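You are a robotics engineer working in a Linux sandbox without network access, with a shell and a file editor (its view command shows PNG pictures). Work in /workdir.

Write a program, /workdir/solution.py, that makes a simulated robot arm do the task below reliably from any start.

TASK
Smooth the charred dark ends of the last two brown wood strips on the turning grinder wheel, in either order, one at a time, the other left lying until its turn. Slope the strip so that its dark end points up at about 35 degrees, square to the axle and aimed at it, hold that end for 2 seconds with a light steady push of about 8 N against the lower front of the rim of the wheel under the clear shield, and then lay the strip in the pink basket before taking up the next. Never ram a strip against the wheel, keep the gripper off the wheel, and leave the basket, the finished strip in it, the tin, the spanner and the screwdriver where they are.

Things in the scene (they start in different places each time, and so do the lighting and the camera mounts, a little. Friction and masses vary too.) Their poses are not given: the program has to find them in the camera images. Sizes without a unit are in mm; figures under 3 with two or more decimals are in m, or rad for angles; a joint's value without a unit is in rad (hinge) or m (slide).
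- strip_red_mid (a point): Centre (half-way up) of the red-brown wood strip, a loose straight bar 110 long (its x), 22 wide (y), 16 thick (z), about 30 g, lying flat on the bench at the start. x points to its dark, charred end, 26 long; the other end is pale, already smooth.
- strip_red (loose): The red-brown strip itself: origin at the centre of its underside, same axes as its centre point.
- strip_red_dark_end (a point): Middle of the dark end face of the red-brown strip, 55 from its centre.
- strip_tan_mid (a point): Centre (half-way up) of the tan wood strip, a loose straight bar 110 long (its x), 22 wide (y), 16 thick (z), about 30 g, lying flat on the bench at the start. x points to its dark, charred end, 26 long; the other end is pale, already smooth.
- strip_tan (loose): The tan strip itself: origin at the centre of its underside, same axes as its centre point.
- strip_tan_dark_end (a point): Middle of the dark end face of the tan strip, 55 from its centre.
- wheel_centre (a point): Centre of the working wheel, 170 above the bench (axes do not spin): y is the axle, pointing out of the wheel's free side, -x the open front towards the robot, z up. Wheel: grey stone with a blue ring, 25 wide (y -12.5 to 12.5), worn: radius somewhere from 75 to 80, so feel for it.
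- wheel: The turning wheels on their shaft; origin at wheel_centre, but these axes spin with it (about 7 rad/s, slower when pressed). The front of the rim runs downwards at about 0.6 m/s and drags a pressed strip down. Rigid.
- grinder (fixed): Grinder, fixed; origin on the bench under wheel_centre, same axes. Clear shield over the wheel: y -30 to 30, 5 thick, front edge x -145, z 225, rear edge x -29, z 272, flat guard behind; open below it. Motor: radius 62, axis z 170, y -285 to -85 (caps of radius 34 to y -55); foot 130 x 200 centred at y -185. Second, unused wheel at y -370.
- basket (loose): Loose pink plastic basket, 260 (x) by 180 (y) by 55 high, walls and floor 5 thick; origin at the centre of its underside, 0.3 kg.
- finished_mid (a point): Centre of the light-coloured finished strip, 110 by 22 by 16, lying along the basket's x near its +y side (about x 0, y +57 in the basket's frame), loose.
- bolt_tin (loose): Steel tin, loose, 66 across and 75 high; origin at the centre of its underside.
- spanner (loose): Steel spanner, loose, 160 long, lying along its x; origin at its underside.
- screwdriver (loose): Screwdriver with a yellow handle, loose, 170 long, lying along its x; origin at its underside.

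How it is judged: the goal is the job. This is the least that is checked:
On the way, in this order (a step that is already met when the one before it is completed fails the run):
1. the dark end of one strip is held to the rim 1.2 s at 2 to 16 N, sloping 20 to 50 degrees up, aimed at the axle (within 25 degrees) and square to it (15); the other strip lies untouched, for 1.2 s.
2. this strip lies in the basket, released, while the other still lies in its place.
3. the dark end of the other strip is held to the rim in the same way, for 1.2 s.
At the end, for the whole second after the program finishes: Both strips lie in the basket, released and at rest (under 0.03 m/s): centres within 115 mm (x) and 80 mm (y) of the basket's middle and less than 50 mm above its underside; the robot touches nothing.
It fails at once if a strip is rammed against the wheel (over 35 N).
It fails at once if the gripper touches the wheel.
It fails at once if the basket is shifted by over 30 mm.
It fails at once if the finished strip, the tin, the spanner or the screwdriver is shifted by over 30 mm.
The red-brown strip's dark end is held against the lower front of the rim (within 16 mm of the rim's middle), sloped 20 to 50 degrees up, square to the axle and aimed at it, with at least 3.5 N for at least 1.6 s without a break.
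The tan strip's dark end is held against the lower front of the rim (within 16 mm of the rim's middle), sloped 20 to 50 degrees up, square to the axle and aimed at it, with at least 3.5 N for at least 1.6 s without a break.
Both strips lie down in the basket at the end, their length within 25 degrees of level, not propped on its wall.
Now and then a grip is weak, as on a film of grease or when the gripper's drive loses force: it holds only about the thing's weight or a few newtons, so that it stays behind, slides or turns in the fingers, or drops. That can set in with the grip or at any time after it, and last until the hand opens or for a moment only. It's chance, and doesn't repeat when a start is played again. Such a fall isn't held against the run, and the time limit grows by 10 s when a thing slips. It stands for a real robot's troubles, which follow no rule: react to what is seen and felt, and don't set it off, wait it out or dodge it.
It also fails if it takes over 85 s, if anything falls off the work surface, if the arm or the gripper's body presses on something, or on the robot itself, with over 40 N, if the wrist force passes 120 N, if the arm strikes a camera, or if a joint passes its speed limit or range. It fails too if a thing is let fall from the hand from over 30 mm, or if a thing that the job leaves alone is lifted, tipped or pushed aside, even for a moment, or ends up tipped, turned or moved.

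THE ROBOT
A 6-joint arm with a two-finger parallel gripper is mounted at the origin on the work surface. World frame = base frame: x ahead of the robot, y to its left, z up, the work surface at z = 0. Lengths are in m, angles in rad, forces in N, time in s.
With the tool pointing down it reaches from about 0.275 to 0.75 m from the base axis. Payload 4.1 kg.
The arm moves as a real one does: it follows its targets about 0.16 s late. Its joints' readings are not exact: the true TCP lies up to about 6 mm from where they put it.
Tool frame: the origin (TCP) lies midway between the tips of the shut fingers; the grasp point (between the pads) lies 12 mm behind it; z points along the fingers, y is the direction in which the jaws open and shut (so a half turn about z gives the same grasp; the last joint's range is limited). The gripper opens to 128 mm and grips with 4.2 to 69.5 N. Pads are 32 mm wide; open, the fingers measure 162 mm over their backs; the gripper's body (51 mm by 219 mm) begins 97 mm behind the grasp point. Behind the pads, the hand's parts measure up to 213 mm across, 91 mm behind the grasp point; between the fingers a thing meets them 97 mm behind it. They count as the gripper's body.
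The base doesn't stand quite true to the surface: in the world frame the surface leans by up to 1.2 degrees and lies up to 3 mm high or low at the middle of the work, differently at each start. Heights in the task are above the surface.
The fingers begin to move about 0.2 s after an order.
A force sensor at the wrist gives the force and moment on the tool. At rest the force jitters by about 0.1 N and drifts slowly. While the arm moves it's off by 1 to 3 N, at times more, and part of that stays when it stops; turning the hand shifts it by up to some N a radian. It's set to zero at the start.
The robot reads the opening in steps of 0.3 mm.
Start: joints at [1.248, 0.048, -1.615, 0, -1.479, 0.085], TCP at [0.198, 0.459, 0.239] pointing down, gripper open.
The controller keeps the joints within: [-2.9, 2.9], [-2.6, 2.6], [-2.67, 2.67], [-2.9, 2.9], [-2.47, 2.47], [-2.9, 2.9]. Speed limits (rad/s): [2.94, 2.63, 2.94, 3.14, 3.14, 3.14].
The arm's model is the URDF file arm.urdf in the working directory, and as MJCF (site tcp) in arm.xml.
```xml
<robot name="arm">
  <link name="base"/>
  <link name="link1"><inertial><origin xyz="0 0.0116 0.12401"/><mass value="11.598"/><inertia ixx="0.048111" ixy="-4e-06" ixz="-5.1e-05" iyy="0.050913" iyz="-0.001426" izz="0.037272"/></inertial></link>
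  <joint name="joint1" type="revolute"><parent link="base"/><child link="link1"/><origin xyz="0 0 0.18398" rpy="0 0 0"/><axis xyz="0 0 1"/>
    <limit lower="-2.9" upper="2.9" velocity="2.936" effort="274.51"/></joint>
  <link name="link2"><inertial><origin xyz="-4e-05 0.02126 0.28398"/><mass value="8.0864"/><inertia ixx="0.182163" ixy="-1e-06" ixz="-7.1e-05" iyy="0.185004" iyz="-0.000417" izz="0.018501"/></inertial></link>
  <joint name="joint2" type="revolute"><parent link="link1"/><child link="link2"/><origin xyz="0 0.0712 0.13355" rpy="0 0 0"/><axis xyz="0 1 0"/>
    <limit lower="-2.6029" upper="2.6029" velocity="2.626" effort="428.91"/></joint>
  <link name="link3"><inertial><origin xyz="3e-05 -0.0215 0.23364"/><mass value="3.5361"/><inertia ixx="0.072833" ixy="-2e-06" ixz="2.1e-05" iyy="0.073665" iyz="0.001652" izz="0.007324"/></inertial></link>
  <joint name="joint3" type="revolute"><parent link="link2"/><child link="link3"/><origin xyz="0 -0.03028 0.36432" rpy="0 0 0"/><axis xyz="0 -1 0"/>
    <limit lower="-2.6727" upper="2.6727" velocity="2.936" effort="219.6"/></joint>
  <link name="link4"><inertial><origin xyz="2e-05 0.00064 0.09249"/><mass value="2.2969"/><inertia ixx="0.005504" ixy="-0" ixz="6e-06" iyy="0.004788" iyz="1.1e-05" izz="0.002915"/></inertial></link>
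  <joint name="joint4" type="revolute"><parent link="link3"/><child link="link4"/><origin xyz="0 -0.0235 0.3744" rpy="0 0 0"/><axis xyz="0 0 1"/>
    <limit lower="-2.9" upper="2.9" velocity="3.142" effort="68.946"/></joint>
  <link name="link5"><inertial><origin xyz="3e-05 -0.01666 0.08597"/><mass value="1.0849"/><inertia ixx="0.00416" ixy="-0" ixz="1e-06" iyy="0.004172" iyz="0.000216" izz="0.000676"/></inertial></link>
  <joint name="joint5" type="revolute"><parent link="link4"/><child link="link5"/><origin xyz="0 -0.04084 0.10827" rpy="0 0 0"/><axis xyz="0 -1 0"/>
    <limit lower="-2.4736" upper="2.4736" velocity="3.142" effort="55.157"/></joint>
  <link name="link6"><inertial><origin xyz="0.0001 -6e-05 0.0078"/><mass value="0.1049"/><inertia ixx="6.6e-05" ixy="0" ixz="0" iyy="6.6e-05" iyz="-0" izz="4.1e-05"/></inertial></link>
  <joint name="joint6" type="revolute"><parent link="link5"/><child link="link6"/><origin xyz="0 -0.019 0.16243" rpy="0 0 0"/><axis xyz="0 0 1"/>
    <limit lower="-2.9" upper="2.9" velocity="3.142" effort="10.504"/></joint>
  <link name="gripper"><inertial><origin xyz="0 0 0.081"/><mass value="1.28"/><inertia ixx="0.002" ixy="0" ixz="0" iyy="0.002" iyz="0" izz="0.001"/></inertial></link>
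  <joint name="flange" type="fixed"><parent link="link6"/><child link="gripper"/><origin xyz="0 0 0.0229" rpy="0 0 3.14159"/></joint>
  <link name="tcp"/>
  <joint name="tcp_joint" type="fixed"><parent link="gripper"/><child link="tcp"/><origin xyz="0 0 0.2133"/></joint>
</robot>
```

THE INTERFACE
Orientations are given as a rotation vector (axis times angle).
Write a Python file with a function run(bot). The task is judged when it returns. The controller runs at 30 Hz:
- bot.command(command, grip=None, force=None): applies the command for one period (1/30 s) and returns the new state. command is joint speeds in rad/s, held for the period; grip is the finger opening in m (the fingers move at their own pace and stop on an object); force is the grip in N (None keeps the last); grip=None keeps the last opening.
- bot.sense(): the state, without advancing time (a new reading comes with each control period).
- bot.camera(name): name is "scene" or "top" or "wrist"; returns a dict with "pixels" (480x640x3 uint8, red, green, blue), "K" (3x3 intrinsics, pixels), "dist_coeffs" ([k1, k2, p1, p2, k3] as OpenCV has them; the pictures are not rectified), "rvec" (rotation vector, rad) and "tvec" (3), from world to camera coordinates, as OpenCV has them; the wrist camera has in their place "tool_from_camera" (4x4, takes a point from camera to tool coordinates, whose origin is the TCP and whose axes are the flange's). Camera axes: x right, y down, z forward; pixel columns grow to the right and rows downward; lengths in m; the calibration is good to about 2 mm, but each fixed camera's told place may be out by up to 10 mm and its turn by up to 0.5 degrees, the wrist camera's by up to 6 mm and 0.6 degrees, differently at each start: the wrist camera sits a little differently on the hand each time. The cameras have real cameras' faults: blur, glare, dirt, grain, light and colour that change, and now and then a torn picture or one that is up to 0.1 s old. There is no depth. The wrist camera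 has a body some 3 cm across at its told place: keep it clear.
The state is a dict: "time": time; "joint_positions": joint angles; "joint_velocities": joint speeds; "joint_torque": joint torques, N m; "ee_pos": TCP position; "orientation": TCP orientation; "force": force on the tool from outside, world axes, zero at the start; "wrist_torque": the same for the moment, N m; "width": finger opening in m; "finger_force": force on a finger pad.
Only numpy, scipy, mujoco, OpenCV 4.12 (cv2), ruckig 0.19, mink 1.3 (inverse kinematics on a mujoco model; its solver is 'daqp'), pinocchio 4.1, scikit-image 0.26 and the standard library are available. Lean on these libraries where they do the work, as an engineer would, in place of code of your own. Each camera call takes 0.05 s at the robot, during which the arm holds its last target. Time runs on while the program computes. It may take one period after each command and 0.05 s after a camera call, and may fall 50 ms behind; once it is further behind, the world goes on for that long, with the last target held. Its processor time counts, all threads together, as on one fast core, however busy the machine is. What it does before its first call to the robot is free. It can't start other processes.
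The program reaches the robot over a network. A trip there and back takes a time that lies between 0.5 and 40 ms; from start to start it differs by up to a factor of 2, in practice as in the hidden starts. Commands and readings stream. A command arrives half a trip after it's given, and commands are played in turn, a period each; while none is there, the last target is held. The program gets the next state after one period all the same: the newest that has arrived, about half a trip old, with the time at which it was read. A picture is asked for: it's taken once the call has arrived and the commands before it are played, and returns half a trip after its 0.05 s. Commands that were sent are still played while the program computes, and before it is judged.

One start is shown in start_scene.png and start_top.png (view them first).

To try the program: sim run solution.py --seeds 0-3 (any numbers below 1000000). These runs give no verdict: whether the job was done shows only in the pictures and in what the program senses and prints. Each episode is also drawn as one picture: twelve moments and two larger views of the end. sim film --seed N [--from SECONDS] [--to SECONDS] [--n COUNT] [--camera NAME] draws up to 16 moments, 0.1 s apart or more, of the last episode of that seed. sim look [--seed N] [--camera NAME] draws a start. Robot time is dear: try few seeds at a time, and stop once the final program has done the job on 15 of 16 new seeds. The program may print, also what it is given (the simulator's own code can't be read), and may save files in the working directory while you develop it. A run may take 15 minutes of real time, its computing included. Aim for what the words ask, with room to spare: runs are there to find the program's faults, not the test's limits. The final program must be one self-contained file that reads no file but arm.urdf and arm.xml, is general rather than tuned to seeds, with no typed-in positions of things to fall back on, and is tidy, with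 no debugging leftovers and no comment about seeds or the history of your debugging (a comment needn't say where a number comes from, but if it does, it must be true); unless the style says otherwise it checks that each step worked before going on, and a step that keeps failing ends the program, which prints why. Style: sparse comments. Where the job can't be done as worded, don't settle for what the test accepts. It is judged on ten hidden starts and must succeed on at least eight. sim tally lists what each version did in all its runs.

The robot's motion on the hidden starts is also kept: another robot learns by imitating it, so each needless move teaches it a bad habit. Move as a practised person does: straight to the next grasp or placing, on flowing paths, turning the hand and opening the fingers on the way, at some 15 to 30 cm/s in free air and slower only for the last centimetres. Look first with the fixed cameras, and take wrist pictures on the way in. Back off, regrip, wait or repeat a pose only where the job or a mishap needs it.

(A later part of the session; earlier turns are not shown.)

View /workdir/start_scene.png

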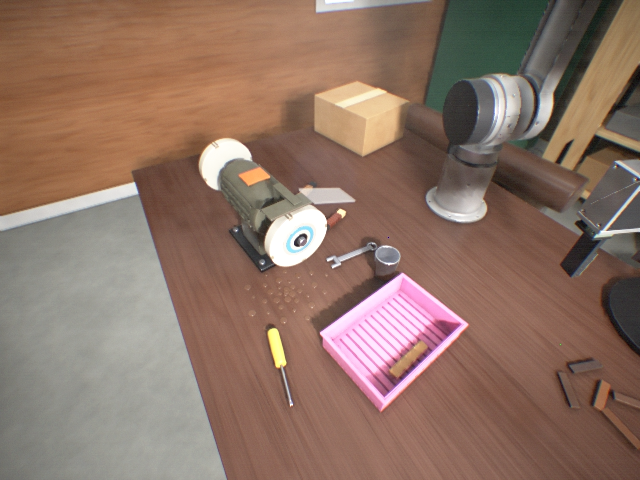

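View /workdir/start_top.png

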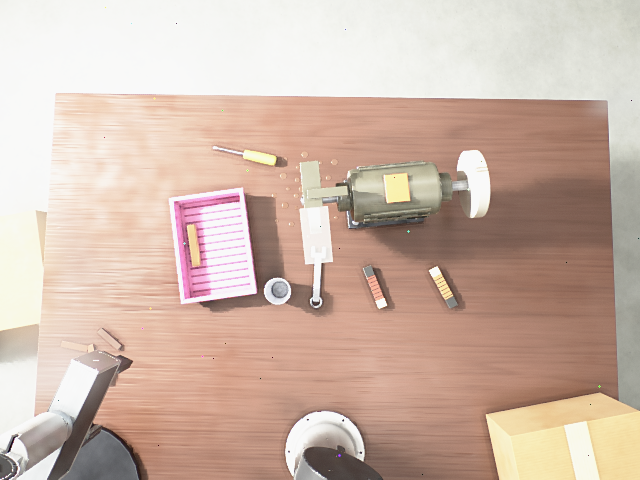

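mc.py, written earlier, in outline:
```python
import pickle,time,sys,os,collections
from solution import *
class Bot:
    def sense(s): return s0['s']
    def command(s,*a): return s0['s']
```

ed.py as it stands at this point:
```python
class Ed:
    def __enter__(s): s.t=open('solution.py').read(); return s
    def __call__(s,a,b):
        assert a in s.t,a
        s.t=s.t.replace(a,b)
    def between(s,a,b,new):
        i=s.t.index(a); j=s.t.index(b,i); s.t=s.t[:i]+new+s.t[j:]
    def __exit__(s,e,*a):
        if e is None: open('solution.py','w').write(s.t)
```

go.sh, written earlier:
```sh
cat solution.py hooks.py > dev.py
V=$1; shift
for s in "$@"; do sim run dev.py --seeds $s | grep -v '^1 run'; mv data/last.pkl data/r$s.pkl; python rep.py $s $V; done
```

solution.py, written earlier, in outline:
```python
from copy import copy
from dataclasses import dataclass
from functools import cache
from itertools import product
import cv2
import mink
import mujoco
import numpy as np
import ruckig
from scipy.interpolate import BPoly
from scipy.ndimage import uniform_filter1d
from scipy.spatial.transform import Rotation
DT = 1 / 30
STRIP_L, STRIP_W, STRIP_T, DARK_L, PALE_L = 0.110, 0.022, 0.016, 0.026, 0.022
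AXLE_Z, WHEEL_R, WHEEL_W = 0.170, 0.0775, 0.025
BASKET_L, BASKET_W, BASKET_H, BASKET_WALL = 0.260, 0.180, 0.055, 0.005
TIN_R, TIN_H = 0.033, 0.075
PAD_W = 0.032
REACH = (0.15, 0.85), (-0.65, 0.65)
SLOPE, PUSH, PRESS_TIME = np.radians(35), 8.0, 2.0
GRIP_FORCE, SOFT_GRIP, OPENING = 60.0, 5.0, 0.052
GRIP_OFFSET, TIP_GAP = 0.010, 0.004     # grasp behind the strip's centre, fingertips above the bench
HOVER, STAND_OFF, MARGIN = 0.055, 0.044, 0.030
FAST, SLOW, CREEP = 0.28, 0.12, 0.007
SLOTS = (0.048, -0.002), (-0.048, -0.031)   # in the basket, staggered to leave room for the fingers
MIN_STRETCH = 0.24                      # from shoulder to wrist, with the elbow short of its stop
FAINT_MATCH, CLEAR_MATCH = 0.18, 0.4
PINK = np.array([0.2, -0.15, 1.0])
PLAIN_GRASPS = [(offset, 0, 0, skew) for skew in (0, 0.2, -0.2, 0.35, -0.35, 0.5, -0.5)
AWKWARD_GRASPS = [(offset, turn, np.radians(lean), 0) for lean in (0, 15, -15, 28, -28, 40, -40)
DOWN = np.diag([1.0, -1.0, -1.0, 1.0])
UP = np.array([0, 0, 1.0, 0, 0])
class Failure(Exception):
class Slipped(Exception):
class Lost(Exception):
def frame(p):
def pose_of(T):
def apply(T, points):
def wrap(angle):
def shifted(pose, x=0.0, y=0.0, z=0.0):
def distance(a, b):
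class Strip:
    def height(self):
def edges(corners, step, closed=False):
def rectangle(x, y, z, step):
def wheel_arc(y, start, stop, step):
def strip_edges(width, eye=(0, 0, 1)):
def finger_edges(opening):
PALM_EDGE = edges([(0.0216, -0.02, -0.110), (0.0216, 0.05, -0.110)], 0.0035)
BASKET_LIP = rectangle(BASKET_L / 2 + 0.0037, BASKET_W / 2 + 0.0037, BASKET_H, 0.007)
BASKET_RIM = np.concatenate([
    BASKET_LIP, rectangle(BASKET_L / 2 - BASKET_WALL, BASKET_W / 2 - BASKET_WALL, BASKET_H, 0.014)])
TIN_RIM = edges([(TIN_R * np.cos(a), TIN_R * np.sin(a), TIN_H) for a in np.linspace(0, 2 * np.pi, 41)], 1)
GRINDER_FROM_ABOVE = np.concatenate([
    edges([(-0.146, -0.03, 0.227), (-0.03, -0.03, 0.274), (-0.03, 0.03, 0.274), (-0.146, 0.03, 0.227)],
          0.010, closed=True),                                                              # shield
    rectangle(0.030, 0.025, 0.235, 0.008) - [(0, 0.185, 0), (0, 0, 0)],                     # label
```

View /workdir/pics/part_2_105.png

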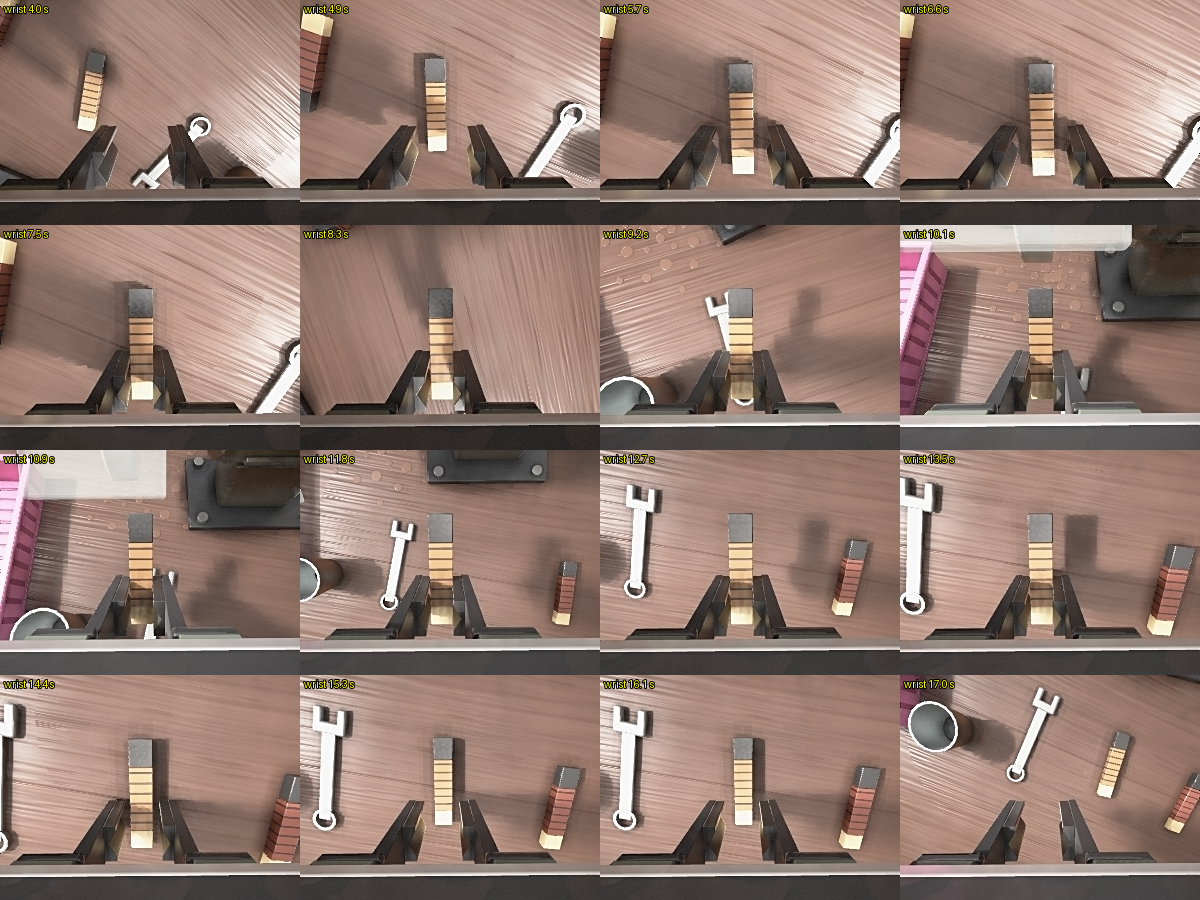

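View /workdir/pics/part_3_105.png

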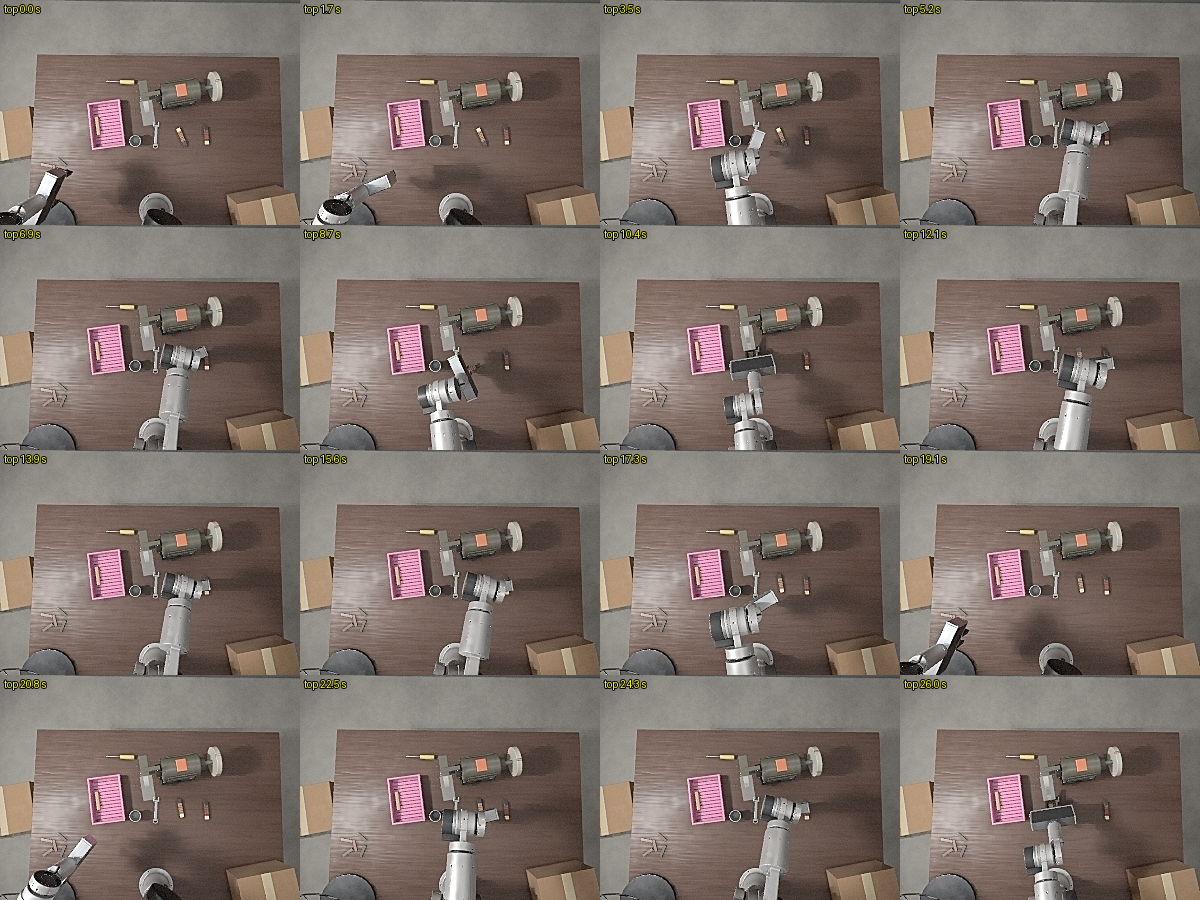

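```bash
cd /workdir && bash go.sh -v 105
```

View /workdir/data/v105.png

```text
seed 105: stopped at 43.63 s: the arm or the gripper's body pressed on something with over 40 N (gripper body/arm wrist3 on grinder_c8) (43.63 s, 1.13 s of it while the program computed)
  peaks (forces smoothed over 0.04 s; joint_speed as a share of its limit): {'wrist_N': 45.91, 'joint_speed': 0.59}
  printed:
    the strip has moved in the fingers: putting the strip down
    the hand is empty: looking for the strip
    strip 1 is smoothed and lies in the basket
seed 105 drawn, picture: /workdir/pics/film_52_105.png
 0.00 survey
 0.00 pick
 0.00 choose_grasp ((0.01, 0, 0, 0), np.float64(0.03))
 4.45    bands see_lying d [  2.8 -13.7   0.   -6.8] p [ 0.4436 -0.1448  0.008  -2.7254] match 0.39
 4.54    bands see_lying d [  2.2 -13.1   1.4  -9. ] p [ 0.443  -0.1443  0.0094 -2.7276] match 0.39
 7.24 smooth
10.11    bands still_sits d [11.3 -0.   0.4  0. ] p [ 0.0213 -0.      0.0064  0.    ] match 0.79
10.20    bands still_sits d [11.5 -0.   0.4  0. ] p [ 0.0215 -0.      0.0064  0.    ] match 0.81
10.28    bands still_sits d [11.3 -0.   0.4  0. ] p [ 0.0213 -0.      0.0064  0.    ] match 0.82
10.28 EXC smooth Slipped('the strip has moved in the fingers')
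10.28 put_back
12.45 put_down
14.25 find_again
19.28 found Strip(pose=array([ 0.4641, -0.1385,  0.0152,  0.171 , -0.    ]), width=0.022, dropped=False, askew=False, score=np.float64(0.7487077059110209))
19.28 pick
19.28 choose_grasp ((0.01, 0, 0, 0), np.float64(0.03))
22.99    bands see_lying d [ -9.   -4.2   1.  -14.5] p [ 0.455  -0.1427  0.0162  0.1565] match 0.57
23.08    bands see_lying d [-9.6 -3.6  0.9 -5.9] p [ 0.4544 -0.1421  0.0162  0.1651] match 0.64
24.22 smooth
24.98 EXC smooth Lost('the hand is empty')
24.98 find_again
29.10 found Strip(pose=array([ 0.4614, -0.1375,  0.0152,  0.1701, -0.    ]), width=0.022, dropped=False, askew=False, score=np.float64(0.7753032425645657))
29.10 pick
29.10 choose_grasp ((0.01, 0, 0, 0), np.float64(0.03))
32.81    bands see_lying d [ -9.1  -4.2   1.  -11.9] p [ 0.4523 -0.1417  0.0162  0.1582] match 0.60
32.90    bands see_lying d [-9.7 -3.6  0.  -5.6] p [ 0.4517 -0.1411  0.0152  0.1645] match 0.64
34.07 smooth
35.76    bands still_sits d [-0.7 -0.   0.4  0. ] p [ 0.0093 -0.      0.0044  0.    ] match 0.88
35.76    rim 2.2
35.76 press
39.06 pressed True felt 7.4
39.36 lay_in_basket
41.18    bands still_sits d [-1.4  0.1 -1.5  0. ] p [0.0086 0.0001 0.0025 0.    ] match 0.78
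41.18    fit <genexpr> d [-9.6  2.6  0.2  0.6 -0. ] p [ 0.5023  0.2976  0.0074  0.1397 -0.    ] hits 0.99
41.18    fit <genexpr> d [-10.4   5.7   1.6   1.7  -0. ] p [ 0.5015  0.3007  0.0169  0.1407 -0.    ] hits 0.68
41.18    fit <genexpr> d [-9.6  2.6  8.1  0.5 -0. ] p [ 0.5023  0.2976  0.0073  0.1395 -0.    ] hits 0.99
41.18 put_down
42.51    bands lay_in_basket d [-1.5 -0.5 -1.5 -1.9] p [0.5486 0.3019 0.0189 0.1377] match 0.83
42.51 pick
42.51 choose_grasp ((0.01, 0, 0, 0), np.float64(0.03))
  pick t 0.8-7.2 maxF 17.7;  put_down t 12.5-14.2 maxF 2.2;  pick t 20.0-24.2 maxF 3.8;  pick t 29.8-34.1 maxF 4.3;  press t 35.8-39.1 maxF 8.7; contact at +1.0s f [3.1 6.  8.3 8.3 8.4 8.4 8.4 8.3 8.4 8.4] q3 -2.509
  put_down t 41.2-42.4 maxF 2.6;  pick t 42.5-43.6 maxF 2.7;
  weak [24.4] [25.0] 18
  cmd speed max [0.8 1.  1.  0.8 1.1 2. ] [17.4, 40.7, 40.7, 9.3, 39.7, 9.2] q3min -2.567 q5max -0.37
```

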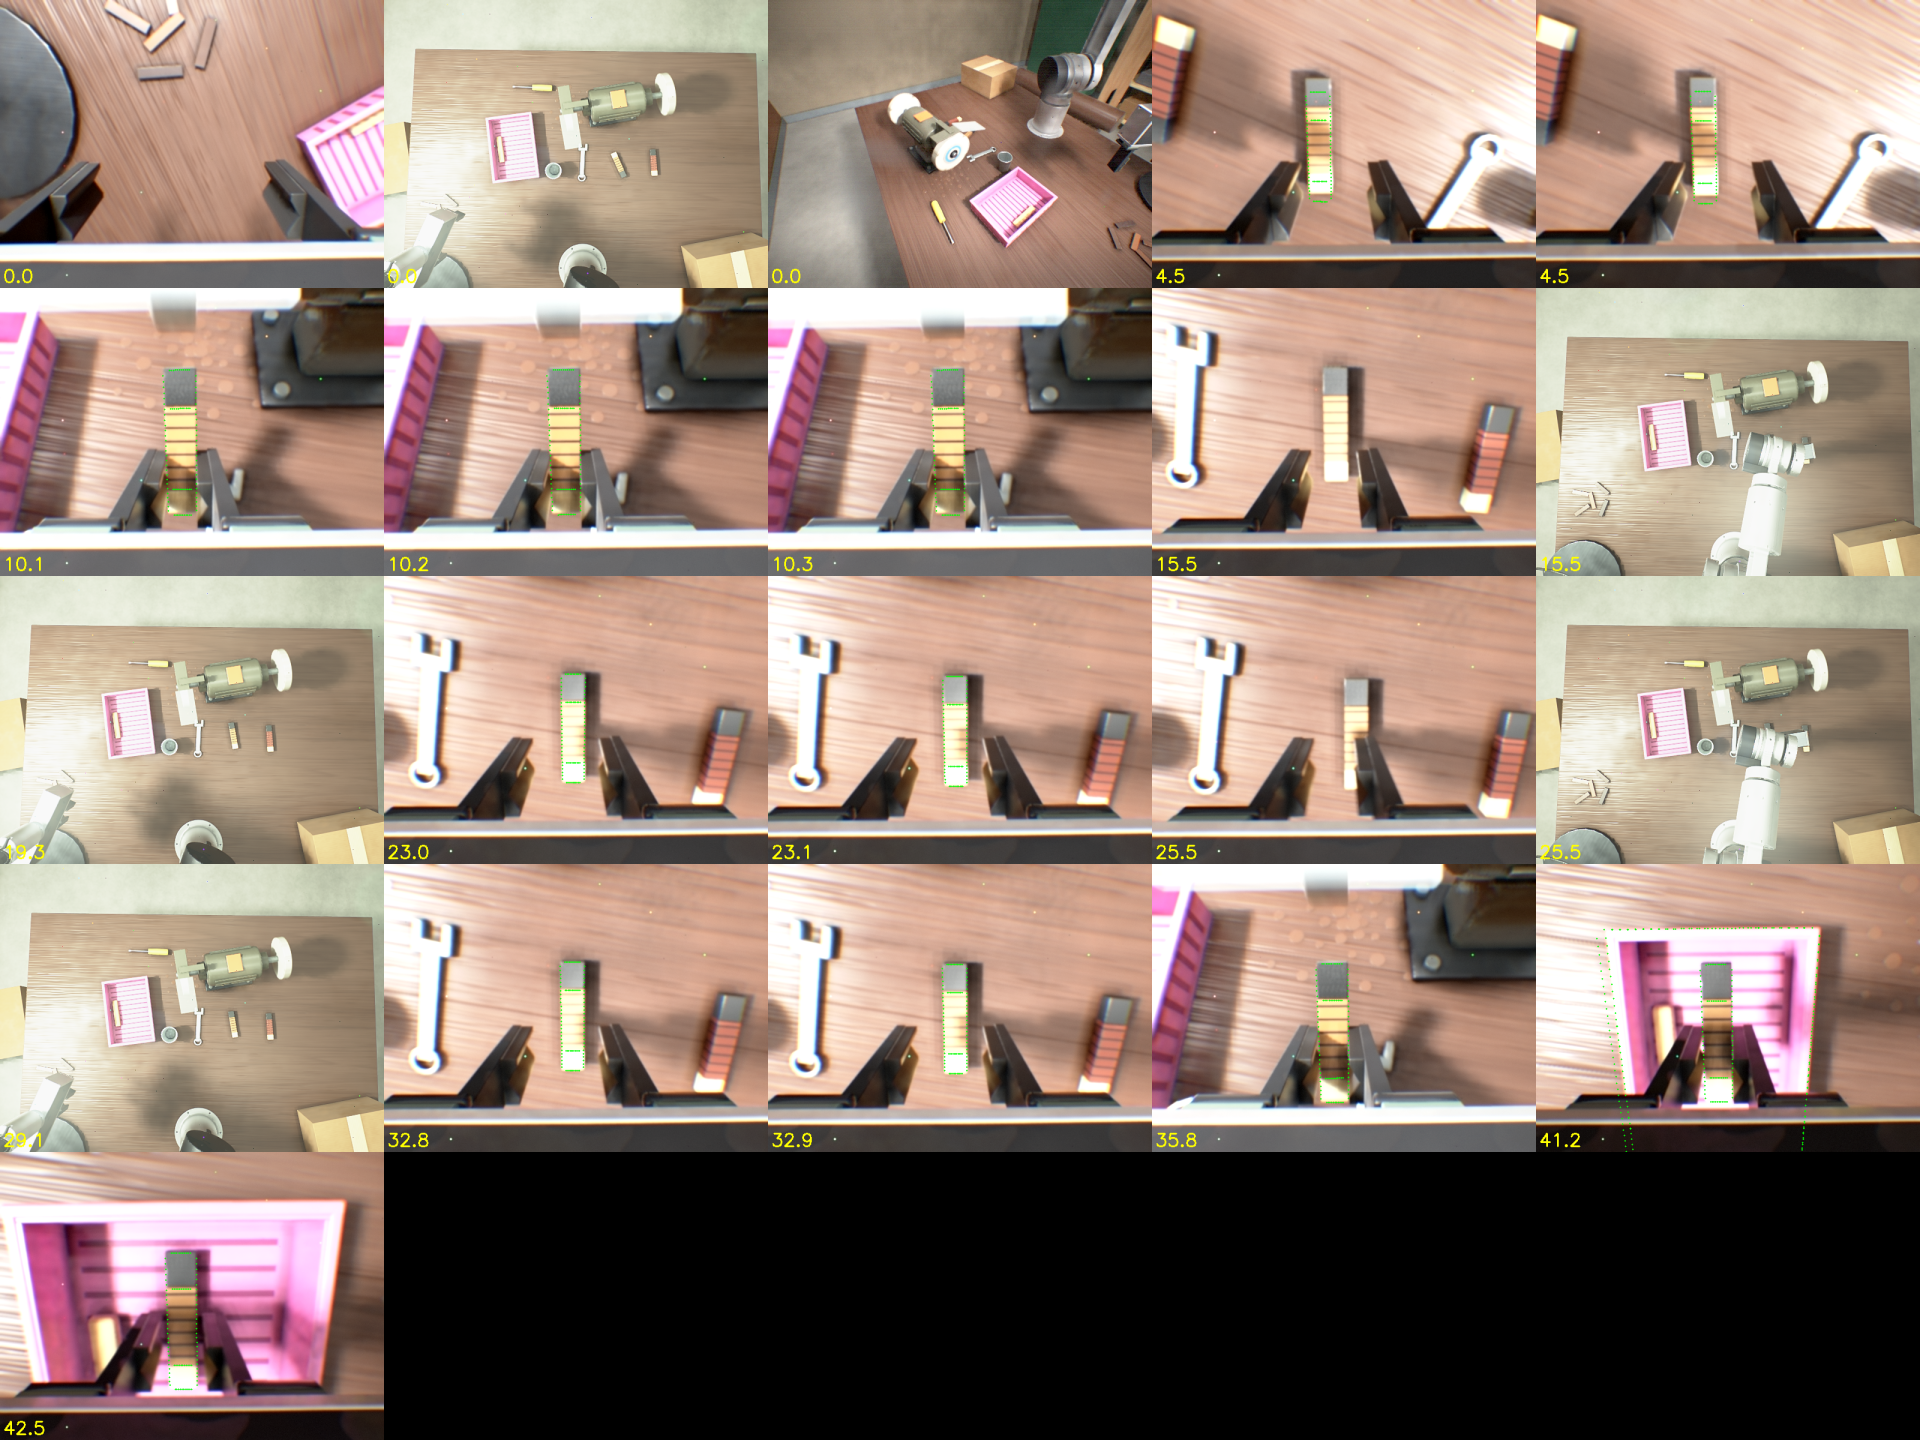

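```bash
cd /workdir && cat > t105.py <<'E'
import pickle
from solution import *
from mc import Bot as B0,s0
np.set_printoptions(linewidth=200,suppress=True,precision=4)
L=pickle.load(open('data/r105.pkl','rb'))
P=[p[1] for p in L['pics'] if 'rvec' in p[1]]
class Bot(B0):
    def camera(s,n): return dict(top=P[0],scene=P[1])[n]
j=Job(Bot());j.survey();print(j.grinder,j.waiting[0].pose);g0=j.grinder.copy()
for name,d in(('believed',(.0022,-.0131,.0072)),('true',(.0022-.0103,-.0131-.0045,.0072))):
    g=shifted(g0+np.r_[d,0,0],y=.0022*(name=='believed'));j.obstacles.arrange((g,None,None,None),False,False)
    for l in L['log']:
        if l['time']>43.1:
            act=pose_of(j.arm.hand_frame(l['joint_positions']))
            print(name,'%.2f'%l['time'],l['p'],'%.1f'%(1e3*j.obstacles.clearance(l['p'])),act,'%.1f'%(1e3*j.obstacles.clearance(act)),l['force'])
t,sh,uv,pose=L['pics'][3];v=View(sh,pose,370)
s=Strip(np.array([0.4436-.0103,-0.1448-.0045,0.015,-2.7254,0]))
print(match_bands(v,s))
top=frame(s.pose)@frame((0,0,.008));xs=np.arange(-.07,.07,.002);print(np.c_[xs*1e3,v.rectify(top,xs,np.linspace(-.005,.005,11)).mean(1)].round().astype(int).T)
E
python t105.py
```

```text
[ 0.6493  0.0823 -0.      0.1706 -0.    ] [ 0.4409 -0.1312  0.008  -2.7185  0.    ]
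believed 43.11 [ 0.487   0.2574  0.0837  0.1304 -0.    ] 30.0 [ 0.5147  0.2903  0.0555  0.1383 -0.0008] 30.0 [ 2.0171 -1.1839  0.3851]
believed 43.14 [ 0.4827  0.2498  0.087   0.129  -0.    ] 30.0 [0.51   0.2865 0.0615 0.1375 0.0001] 30.0 [ 2.8225 -1.0543  0.6844]
believed 43.17 [ 0.4787  0.242   0.09    0.1276 -0.    ] 30.0 [0.5052 0.2818 0.0673 0.1374 0.0012] 30.0 [ 2.3871 -0.0555  0.8028]
believed 43.21 [ 0.4749  0.2339  0.0927  0.1261 -0.    ] 30.0 [0.5004 0.2764 0.0729 0.1369 0.0023] 30.0 [ 2.0384 -0.1962  0.6738]
believed 43.24 [ 0.4713  0.2257  0.0952  0.1247 -0.    ] 30.0 [0.4956 0.2702 0.0779 0.136  0.0031] 30.0 [0.694  0.1107 0.3487]
believed 43.27 [ 0.4678  0.2173  0.0974  0.1233 -0.    ] 30.0 [0.491  0.2634 0.0825 0.135  0.0039] 30.0 [ 1.9477 -1.1507  0.1394]
believed 43.31 [ 0.4646  0.2088  0.0995  0.1219 -0.    ] 25.9 [0.4866 0.2562 0.0866 0.1336 0.0045] 30.0 [ 2.2067 -0.6952  1.0799]
believed 43.34 [ 0.4615  0.2002  0.1014  0.1205 -0.    ] 18.0 [0.4824 0.2486 0.0902 0.1322 0.0049] 30.0 [ 1.5438 -0.6546  1.0477]
believed 43.38 [ 0.4585  0.1915  0.1031  0.1191 -0.    ] 10.2 [0.4784 0.2406 0.0933 0.1307 0.0051] 30.0 [ 2.603  -0.8922 -0.1354]
believed 43.41 [ 0.4557  0.1827  0.1047  0.1177 -0.    ] 7.3 [0.4747 0.2325 0.0961 0.1292 0.0053] 30.0 [ 2.2418 -0.5556  1.1189]
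believed 43.44 [ 0.4531  0.1739  0.1062  0.1163 -0.    ] 11.0 [0.4711 0.2241 0.0985 0.1276 0.0052] 30.0 [ 2.5395 -0.9483  1.1399]
believed 43.48 [ 0.4505  0.1651  0.1075  0.1149 -0.    ] 14.7 [0.4676 0.2157 0.1006 0.126  0.0051] 30.0 [ 1.9192 -1.6318  0.702 ]
believed 43.51 [ 0.4481  0.1561  0.1088  0.1135 -0.    ] 18.2 [0.4644 0.2071 0.1026 0.1245 0.0049] 24.4 [ 2.4849 -1.1036  0.7179]
believed 43.54 [ 0.4458  0.1472  0.11    0.1122 -0.    ] 21.7 [0.4613 0.1984 0.1043 0.123  0.0048] 16.3 [ 2.7507 -1.3333  0.4806]
believed 43.58 [ 0.4435  0.1382  0.1111  0.1108 -0.    ] 25.0 [0.4584 0.1897 0.1059 0.1215 0.0046] 8.9 [ 1.5354 -1.9162  0.217 ]
true 43.11 [ 0.487   0.2574  0.0837  0.1304 -0.    ] 30.0 [ 0.5147  0.2903  0.0555  0.1383 -0.0008] 30.0 [ 2.0171 -1.1839  0.3851]
true 43.14 [ 0.4827  0.2498  0.087   0.129  -0.    ] 30.0 [0.51   0.2865 0.0615 0.1375 0.0001] 30.0 [ 2.8225 -1.0543  0.6844]
true 43.17 [ 0.4787  0.242   0.09    0.1276 -0.    ] 30.0 [0.5052 0.2818 0.0673 0.1374 0.0012] 30.0 [ 2.3871 -0.0555  0.8028]
true 43.21 [ 0.4749  0.2339  0.0927  0.1261 -0.    ] 30.0 [0.5004 0.2764 0.0729 0.1369 0.0023] 30.0 [ 2.0384 -0.1962  0.6738]
true 43.24 [ 0.4713  0.2257  0.0952  0.1247 -0.    ] 30.0 [0.4956 0.2702 0.0779 0.136  0.0031] 30.0 [0.694  0.1107 0.3487]
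true 43.27 [ 0.4678  0.2173  0.0974  0.1233 -0.    ] 30.0 [0.491  0.2634 0.0825 0.135  0.0039] 30.0 [ 1.9477 -1.1507  0.1394]
true 43.31 [ 0.4646  0.2088  0.0995  0.1219 -0.    ] 30.0 [0.4866 0.2562 0.0866 0.1336 0.0045] 30.0 [ 2.2067 -0.6952  1.0799]
true 43.34 [ 0.4615  0.2002  0.1014  0.1205 -0.    ] 22.9 [0.4824 0.2486 0.0902 0.1322 0.0049] 30.0 [ 1.5438 -0.6546  1.0477]
true 43.38 [ 0.4585  0.1915  0.1031  0.1191 -0.    ] 14.8 [0.4784 0.2406 0.0933 0.1307 0.0051] 30.0 [ 2.603  -0.8922 -0.1354]
true 43.41 [ 0.4557  0.1827  0.1047  0.1177 -0.    ] 6.6 [0.4747 0.2325 0.0961 0.1292 0.0053] 30.0 [ 2.2418 -0.5556  1.1189]
true 43.44 [ 0.4531  0.1739  0.1062  0.1163 -0.    ] 0.4 [0.4711 0.2241 0.0985 0.1276 0.0052] 30.0 [ 2.5395 -0.9483  1.1399]
true 43.48 [ 0.4505  0.1651  0.1075  0.1149 -0.    ] 4.1 [0.4676 0.2157 0.1006 0.126  0.0051] 30.0 [ 1.9192 -1.6318  0.702 ]
true 43.51 [ 0.4481  0.1561  0.1088  0.1135 -0.    ] 7.6 [0.4644 0.2071 0.1026 0.1245 0.0049] 29.3 [ 2.4849 -1.1036  0.7179]
true 43.54 [ 0.4458  0.1472  0.11    0.1122 -0.    ] 11.0 [0.4613 0.1984 0.1043 0.123  0.0048] 21.2 [ 2.7507 -1.3333  0.4806]
true 43.58 [ 0.4435  0.1382  0.1111  0.1108 -0.    ] 14.4 [0.4584 0.1897 0.1059 0.1215 0.0046] 13.1 [ 1.5354 -1.9162  0.217 ]
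(array([ 0.4327, -0.1496,  0.0145, -2.7254,  0.    ]), np.float64(0.8029172156940709))
[[-70 -68 -66 -64 -62 -60 -58 -56 -54 -52 -50 -48 -46 -44 -42 -40 -38 -36 -34 -32 -30 -28 -26 -24 -22 -20 -18 -16 -14 -12 -10  -8  -6  -4  -2   0   2   4   6   8  10  12  14  16  18  20  22  24  26
   28  30  32  34  36  38  40  42  44  46  48  50  52  54  56  58  60  62  64  66  68]
 [197 196 194 192 192 192 185 181 232 255 255 255 255 255 255 255 255 255 255 255 255 255 255 248 255 255 255 241 194 231 235 231 205 167 215 223 221 195 153 208 224 230 218 195 252 255 255 254 243
  255 248 171 158 168 164 166 169 170 170 172 172 174 177 148 103 117 160 196 213 218]
 [152 152 151 148 148 150 145 137 198 254 255 255 255 255 255 255 255 255 255 255 255 255 246 218 248 247 234 202 148 178 179 175 155 122 160 163 162 143 110 154 164 171 163 149 218 237 247 236 211
  253 221 148 156 163 165 169 171 172 173 174 175 176 175 131  80  99 138 164 175 177]
 [129 131 131 128 127 130 126 113 155 234 255 255 255 255 255 255 255 255 253 222 209 209 199 172 192 186 172 151 109 128 123 121 112  88 112 109 108 100  75 106 109 115 116 108 158 171 182 180 166
  194 166 134 155 161 163 168 170 170 171 172 173 174 166 109  69  95 131 151 159 160]]
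```

```bash
cd /workdir && cat > reg.py <<'E'
import pickle,glob,re,sys,multiprocessing as mp
from solution import *
np.set_printoptions(linewidth=200,suppress=True,precision=4)
def cases():
    out=[]
    for f in sorted(glob.glob('data/r*.pkl')):
        L=pickle.load(open(f,'rb'));last=None
        for e in L['ev']:
            m=re.match(r' *([\d.]+) +bands see_lying d .* p \[(.*?)\] match (.*)',e)
            if m and (last is None or float(m[1])-last>1):
                last=float(m[1]);p=np.r_[np.fromstring(m[2],sep=' '),0]
                c=[q for q in L['pics'] if 'rvec' not in q[1] and abs(q[0]-last)<.04]
                if c and len(c[0])>3:
                    if f.endswith('r105.pkl') and last<5:p=np.array([0.4327,-0.1496,0.0145,-2.7254,0])
                    out.append((f,last,c[0][1],c[0][3],p))
    return out
def one(c):
    f,t,sh,pose,p=c;v=View(sh,pose,365);r=np.random.default_rng(1);bad=[];p,m0=fit_strip_close(v,Strip(p))
    for k in range(16):
        a=r.uniform(0,6.3);d=r.uniform(.012,.026);g=p+(d*np.cos(a),d*np.sin(a),r.uniform(-.009,.009),r.normal(0,.025),0)
        q,m=fit_strip_close(v,Strip(g))
        if distance(p,q)>.004 or abs(p[2]-q[2])>.005:bad.append((round(m,2),(apply(np.linalg.inv(frame(p)),q[:3])*1e3).round().tolist()))
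    return f,t,round(m0,2),bad
if __name__=='__main__':
    R=mp.Pool().map(one,cases());print(len(R)*16,sum(len(r[3]) for r in R),'accepted wrong',sum(b[0]>FAINT_MATCH for r in R for b in r[3]))
    for r in R:
        if r[3]:print(r[:3],len(r[3]),r[3][:4])
E
python reg.py | cut -c1-220
python - <<'E'
from ed import Ed
with Ed() as r:
    r("xs = np.arange(-0.085, 0.085, 0.0001)","xs = np.arange(-0.1, 0.1, 0.0001)")
    r("np.arange(-0.02, 0.02, 0.0002), np.arange(0.9, 1.1, 0.002)","np.arange(-0.035, 0.035, 0.0002), np.arange(0.9, 1.1, 0.002)")
E
python reg.py | cut -c1-220
```

```text
672 111 accepted wrong 104
('data/r0.pkl', 3.77, np.float64(0.32)) 5 [(np.float64(0.48), [-0.0, 10.0, 0.0]), (np.float64(0.49), [-1.0, 10.0, -1.0]), (np.float64(0.3), [-43.0, -0.0, 13.0]), (np.float64(0.13), [11.0, 23.0, -15.0])]
('data/r0.pkl', 19.57, np.float64(0.24)) 5 [(np.float64(0.13), [-23.0, -22.0, -6.0]), (np.float64(0.12), [-15.0, -22.0, 8.0]), (np.float64(0.13), [-20.0, -22.0, 1.0]), (np.float64(0.15), [44.0, -22.0, 2.0])]
('data/r1.pkl', 4.45, np.float64(0.85)) 4 [(np.float64(0.8), [-0.0, -10.0, -0.0]), (np.float64(0.44), [-10.0, -0.0, 1.0]), (np.float64(0.44), [10.0, 0.0, 1.0]), (np.float64(0.44), [-10.0, -0.0, 1.0])]
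('data/r1.pkl', 19.54, np.float64(0.81)) 1 [(np.float64(0.38), [-10.0, 0.0, -2.0])]
('data/r105.pkl', 4.45, np.float64(0.8)) 5 [(np.float64(0.39), [-10.0, -0.0, -1.0]), (np.float64(0.4), [10.0, 0.0, -1.0]), (np.float64(0.41), [10.0, 12.0, -1.0]), (np.float64(0.38), [-10.0, -0.0, 0.0])]
('data/r105.pkl', 22.99, np.float64(0.56)) 4 [(np.float64(0.28), [-11.0, 0.0, -4.0]), (np.float64(0.29), [-10.0, -0.0, -1.0]), (np.float64(0.28), [9.0, 0.0, -2.0]), (np.float64(0.28), [9.0, 0.0, -2.0])]
('data/r105.pkl', 32.81, np.float64(0.6)) 3 [(np.float64(0.27), [-12.0, 0.0, -6.0]), (np.float64(0.29), [-12.0, -0.0, -5.0]), (np.float64(0.29), [10.0, -0.0, 2.0])]
('data/r12.pkl', 19.66, np.float64(0.84)) 1 [(np.float64(0.58), [2.0, -1.0, 5.0])]
('data/r20.pkl', 16.43, np.float64(0.84)) 1 [(np.float64(0.31), [-43.0, -23.0, 27.0])]
('data/r20.pkl', 32.38, np.float64(0.88)) 3 [(np.float64(0.42), [-10.0, -0.0, -0.0]), (np.float64(0.42), [-10.0, 0.0, 0.0]), (np.float64(0.45), [10.0, -0.0, -0.0])]
('data/r21.pkl', 3.86, np.float64(0.77)) 1 [(np.float64(0.34), [-8.0, 0.0, -17.0])]
('data/r21.pkl', 18.08, np.float64(0.88)) 2 [(np.float64(0.43), [10.0, -0.0, 0.0]), (np.float64(0.45), [28.0, 1.0, -9.0])]
('data/r21.pkl', 32.01, np.float64(0.88)) 4 [(np.float64(0.41), [-10.0, 0.0, -0.0]), (np.float64(0.41), [10.0, -0.0, 0.0]), (np.float64(0.41), [10.0, -0.0, 0.0]), (np.float64(0.41), [10.0, -0.0, 2.0])]
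('data/r22.pkl', 17.69, np.float64(0.87)) 1 [(np.float64(0.41), [10.0, 0.0, 0.0])]
('data/r23.pkl', 3.88, np.float64(0.74)) 2 [(np.float64(0.34), [-10.0, -0.0, 0.0]), (np.float64(0.31), [-20.0, -0.0, 1.0])]
('data/r23.pkl', 18.87, np.float64(0.7)) 2 [(np.float64(0.29), [-11.0, 0.0, -2.0]), (np.float64(0.38), [27.0, 1.0, -12.0])]
('data/r24.pkl', 4.47, np.float64(0.37)) 5 [(np.float64(0.25), [-34.0, 0.0, -2.0]), (np.float64(0.27), [-32.0, -0.0, 1.0]), (np.float64(0.27), [-31.0, -0.0, 2.0]), (np.float64(0.27), [-32.0, -0.0, 1.0])]
('data/r24.pkl', 20.81, np.float64(0.37)) 3 [(np.float64(0.2), [-6.0, -22.0, -10.0]), (np.float64(0.21), [25.0, 1.0, -25.0]), (np.float64(0.24), [26.0, 1.0, -20.0])]
('data/r25.pkl', 4.35, np.float64(0.84)) 7 [(np.float64(0.39), [-10.0, 0.0, -0.0]), (np.float64(0.38), [-11.0, 0.0, -2.0]), (np.float64(0.55), [-0.0, 15.0, -1.0]), (np.float64(0.4), [11.0, -0.0, 2.0])]
('data/r25.pkl', 20.81, np.float64(0.84)) 2 [(np.float64(0.37), [-3.0, 0.0, -6.0]), (np.float64(0.4), [-10.0, -0.0, 0.0])]
('data/r30.pkl', 4.83, np.float64(0.86)) 5 [(np.float64(0.41), [-32.0, -11.0, -5.0]), (np.float64(0.39), [-10.0, -0.0, 0.0]), (np.float64(0.82), [1.0, 10.0, 2.0]), (np.float64(0.39), [-10.0, -0.0, -0.0])]
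('data/r30.pkl', 21.66, np.float64(0.78)) 5 [(np.float64(0.79), [0.0, -5.0, 1.0]), (np.float64(0.79), [0.0, -5.0, -0.0]), (np.float64(0.37), [-10.0, 2.0, -1.0]), (np.float64(0.41), [28.0, 3.0, -13.0])]
('data/r30.pkl', 35.4, np.float64(0.84)) 5 [(np.float64(0.43), [-11.0, 0.0, -3.0]), (np.float64(0.43), [-10.0, 0.0, 0.0]), (np.float64(0.43), [-6.0, -22.0, 14.0]), (np.float64(0.52), [10.0, 0.0, -1.0])]
('data/r31.pkl', 4.33, np.float64(0.89)) 3 [(np.float64(0.49), [-11.0, 0.0, -2.0]), (np.float64(0.42), [10.0, -0.0, 0.0]), (np.float64(0.42), [10.0, -0.0, 2.0])]
('data/r31.pkl', 15.84, np.float64(0.68)) 4 [(np.float64(0.43), [-10.0, -0.0, -0.0]), (np.float64(0.44), [-11.0, 0.0, 0.0]), (np.float64(0.42), [4.0, -0.0, -4.0]), (np.float64(0.44), [-10.0, -0.0, -0.0])]
('data/r31.pkl', 43.0, np.float64(0.85)) 3 [(np.float64(0.44), [3.0, -0.0, 6.0]), (np.float64(0.36), [3.0, -0.0, 5.0]), (np.float64(0.38), [-10.0, 0.0, -0.0])]
('data/r32.pkl', 3.61, np.float64(0.77)) 3 [(np.float64(0.43), [-10.0, -1.0, -22.0]), (np.float64(0.35), [11.0, 0.0, 4.0]), (np.float64(0.35), [4.0, 0.0, 8.0])]
('data/r32.pkl', 14.9, np.float64(0.83)) 1 [(np.float64(0.46), [0.0, -14.0, -2.0])]
('data/r32.pkl', 25.91, np.float64(0.84)) 3 [(np.float64(0.41), [10.0, -0.0, 0.0]), (np.float64(0.42), [10.0, -0.0, 1.0]), (np.float64(0.42), [10.0, -0.0, 2.0])]
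('data/r32.pkl', 41.12, np.float64(0.87)) 3 [(np.float64(0.4), [-11.0, 0.0, -2.0]), (np.float64(0.42), [10.0, 0.0, -0.0]), (np.float64(0.4), [-10.0, 0.0, -1.0])]
('data/r33.pkl', 18.81, np.float64(0.86)) 2 [(np.float64(0.42), [-20.0, 0.0, -2.0]), (np.float64(0.42), [-20.0, 0.0, -0.0])]
('data/r33.pkl', 36.03, np.float64(0.87)) 2 [(np.float64(0.4), [-9.0, -0.0, 3.0]), (np.float64(0.4), [-9.0, -0.0, 3.0])]
('data/r34.pkl', 3.66, np.float64(0.84)) 2 [(np.float64(0.38), [10.0, 0.0, -1.0]), (np.float64(0.38), [-10.0, -0.0, 1.0])]
('data/r34.pkl', 17.95, np.float64(0.85)) 4 [(np.float64(0.39), [-10.0, -0.0, -0.0]), (np.float64(0.39), [-10.0, -0.0, -1.0]), (np.float64(0.32), [-28.0, -1.0, 5.0]), (np.float64(0.39), [-11.0, -0.0, -2.0])]
('data/r6.pkl', 3.77, np.float64(0.84)) 1 [(np.float64(0.41), [-10.0, 0.0, -2.0])]
('data/r6.pkl', 22.13, np.float64(0.87)) 4 [(np.float64(0.4), [-11.0, 0.0, -2.0]), (np.float64(0.4), [-10.0, -0.0, 1.0]), (np.float64(0.4), [-10.0, -0.0, 1.0]), (np.float64(0.4), [-11.0, 0.0, -2.0])]
672 13 accepted wrong 10
('data/r0.pkl', 3.77, np.float64(0.32)) 3 [(np.float64(0.48), [-0.0, 10.0, 0.0]), (np.float64(0.49), [-1.0, 10.0, -1.0]), (np.float64(0.33), [-38.0, -23.0, 20.0])]
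('data/r0.pkl', 19.57, np.float64(0.24)) 3 [(np.float64(0.13), [-20.0, -22.0, 1.0]), (np.float64(0.15), [53.0, -22.0, -0.0]), (np.float64(0.15), [53.0, -22.0, 1.0])]
('data/r20.pkl', 16.43, np.float64(0.84)) 1 [(np.float64(0.34), [-63.0, -23.0, 4.0])]
('data/r23.pkl', 3.88, np.float64(0.74)) 1 [(np.float64(0.74), [0.0, 11.0, 0.0])]
('data/r24.pkl', 20.81, np.float64(0.37)) 1 [(np.float64(0.2), [-6.0, -22.0, -10.0])]
('data/r30.pkl', 21.66, np.float64(0.78)) 3 [(np.float64(0.79), [0.0, -5.0, 1.0]), (np.float64(0.79), [0.0, -5.0, -0.0]), (np.float64(0.26), [-56.0, 20.0, 24.0])]
('data/r31.pkl', 27.45, np.float64(0.87)) 1 [(np.float64(0.86), [-1.0, 4.0, -2.0])]
```

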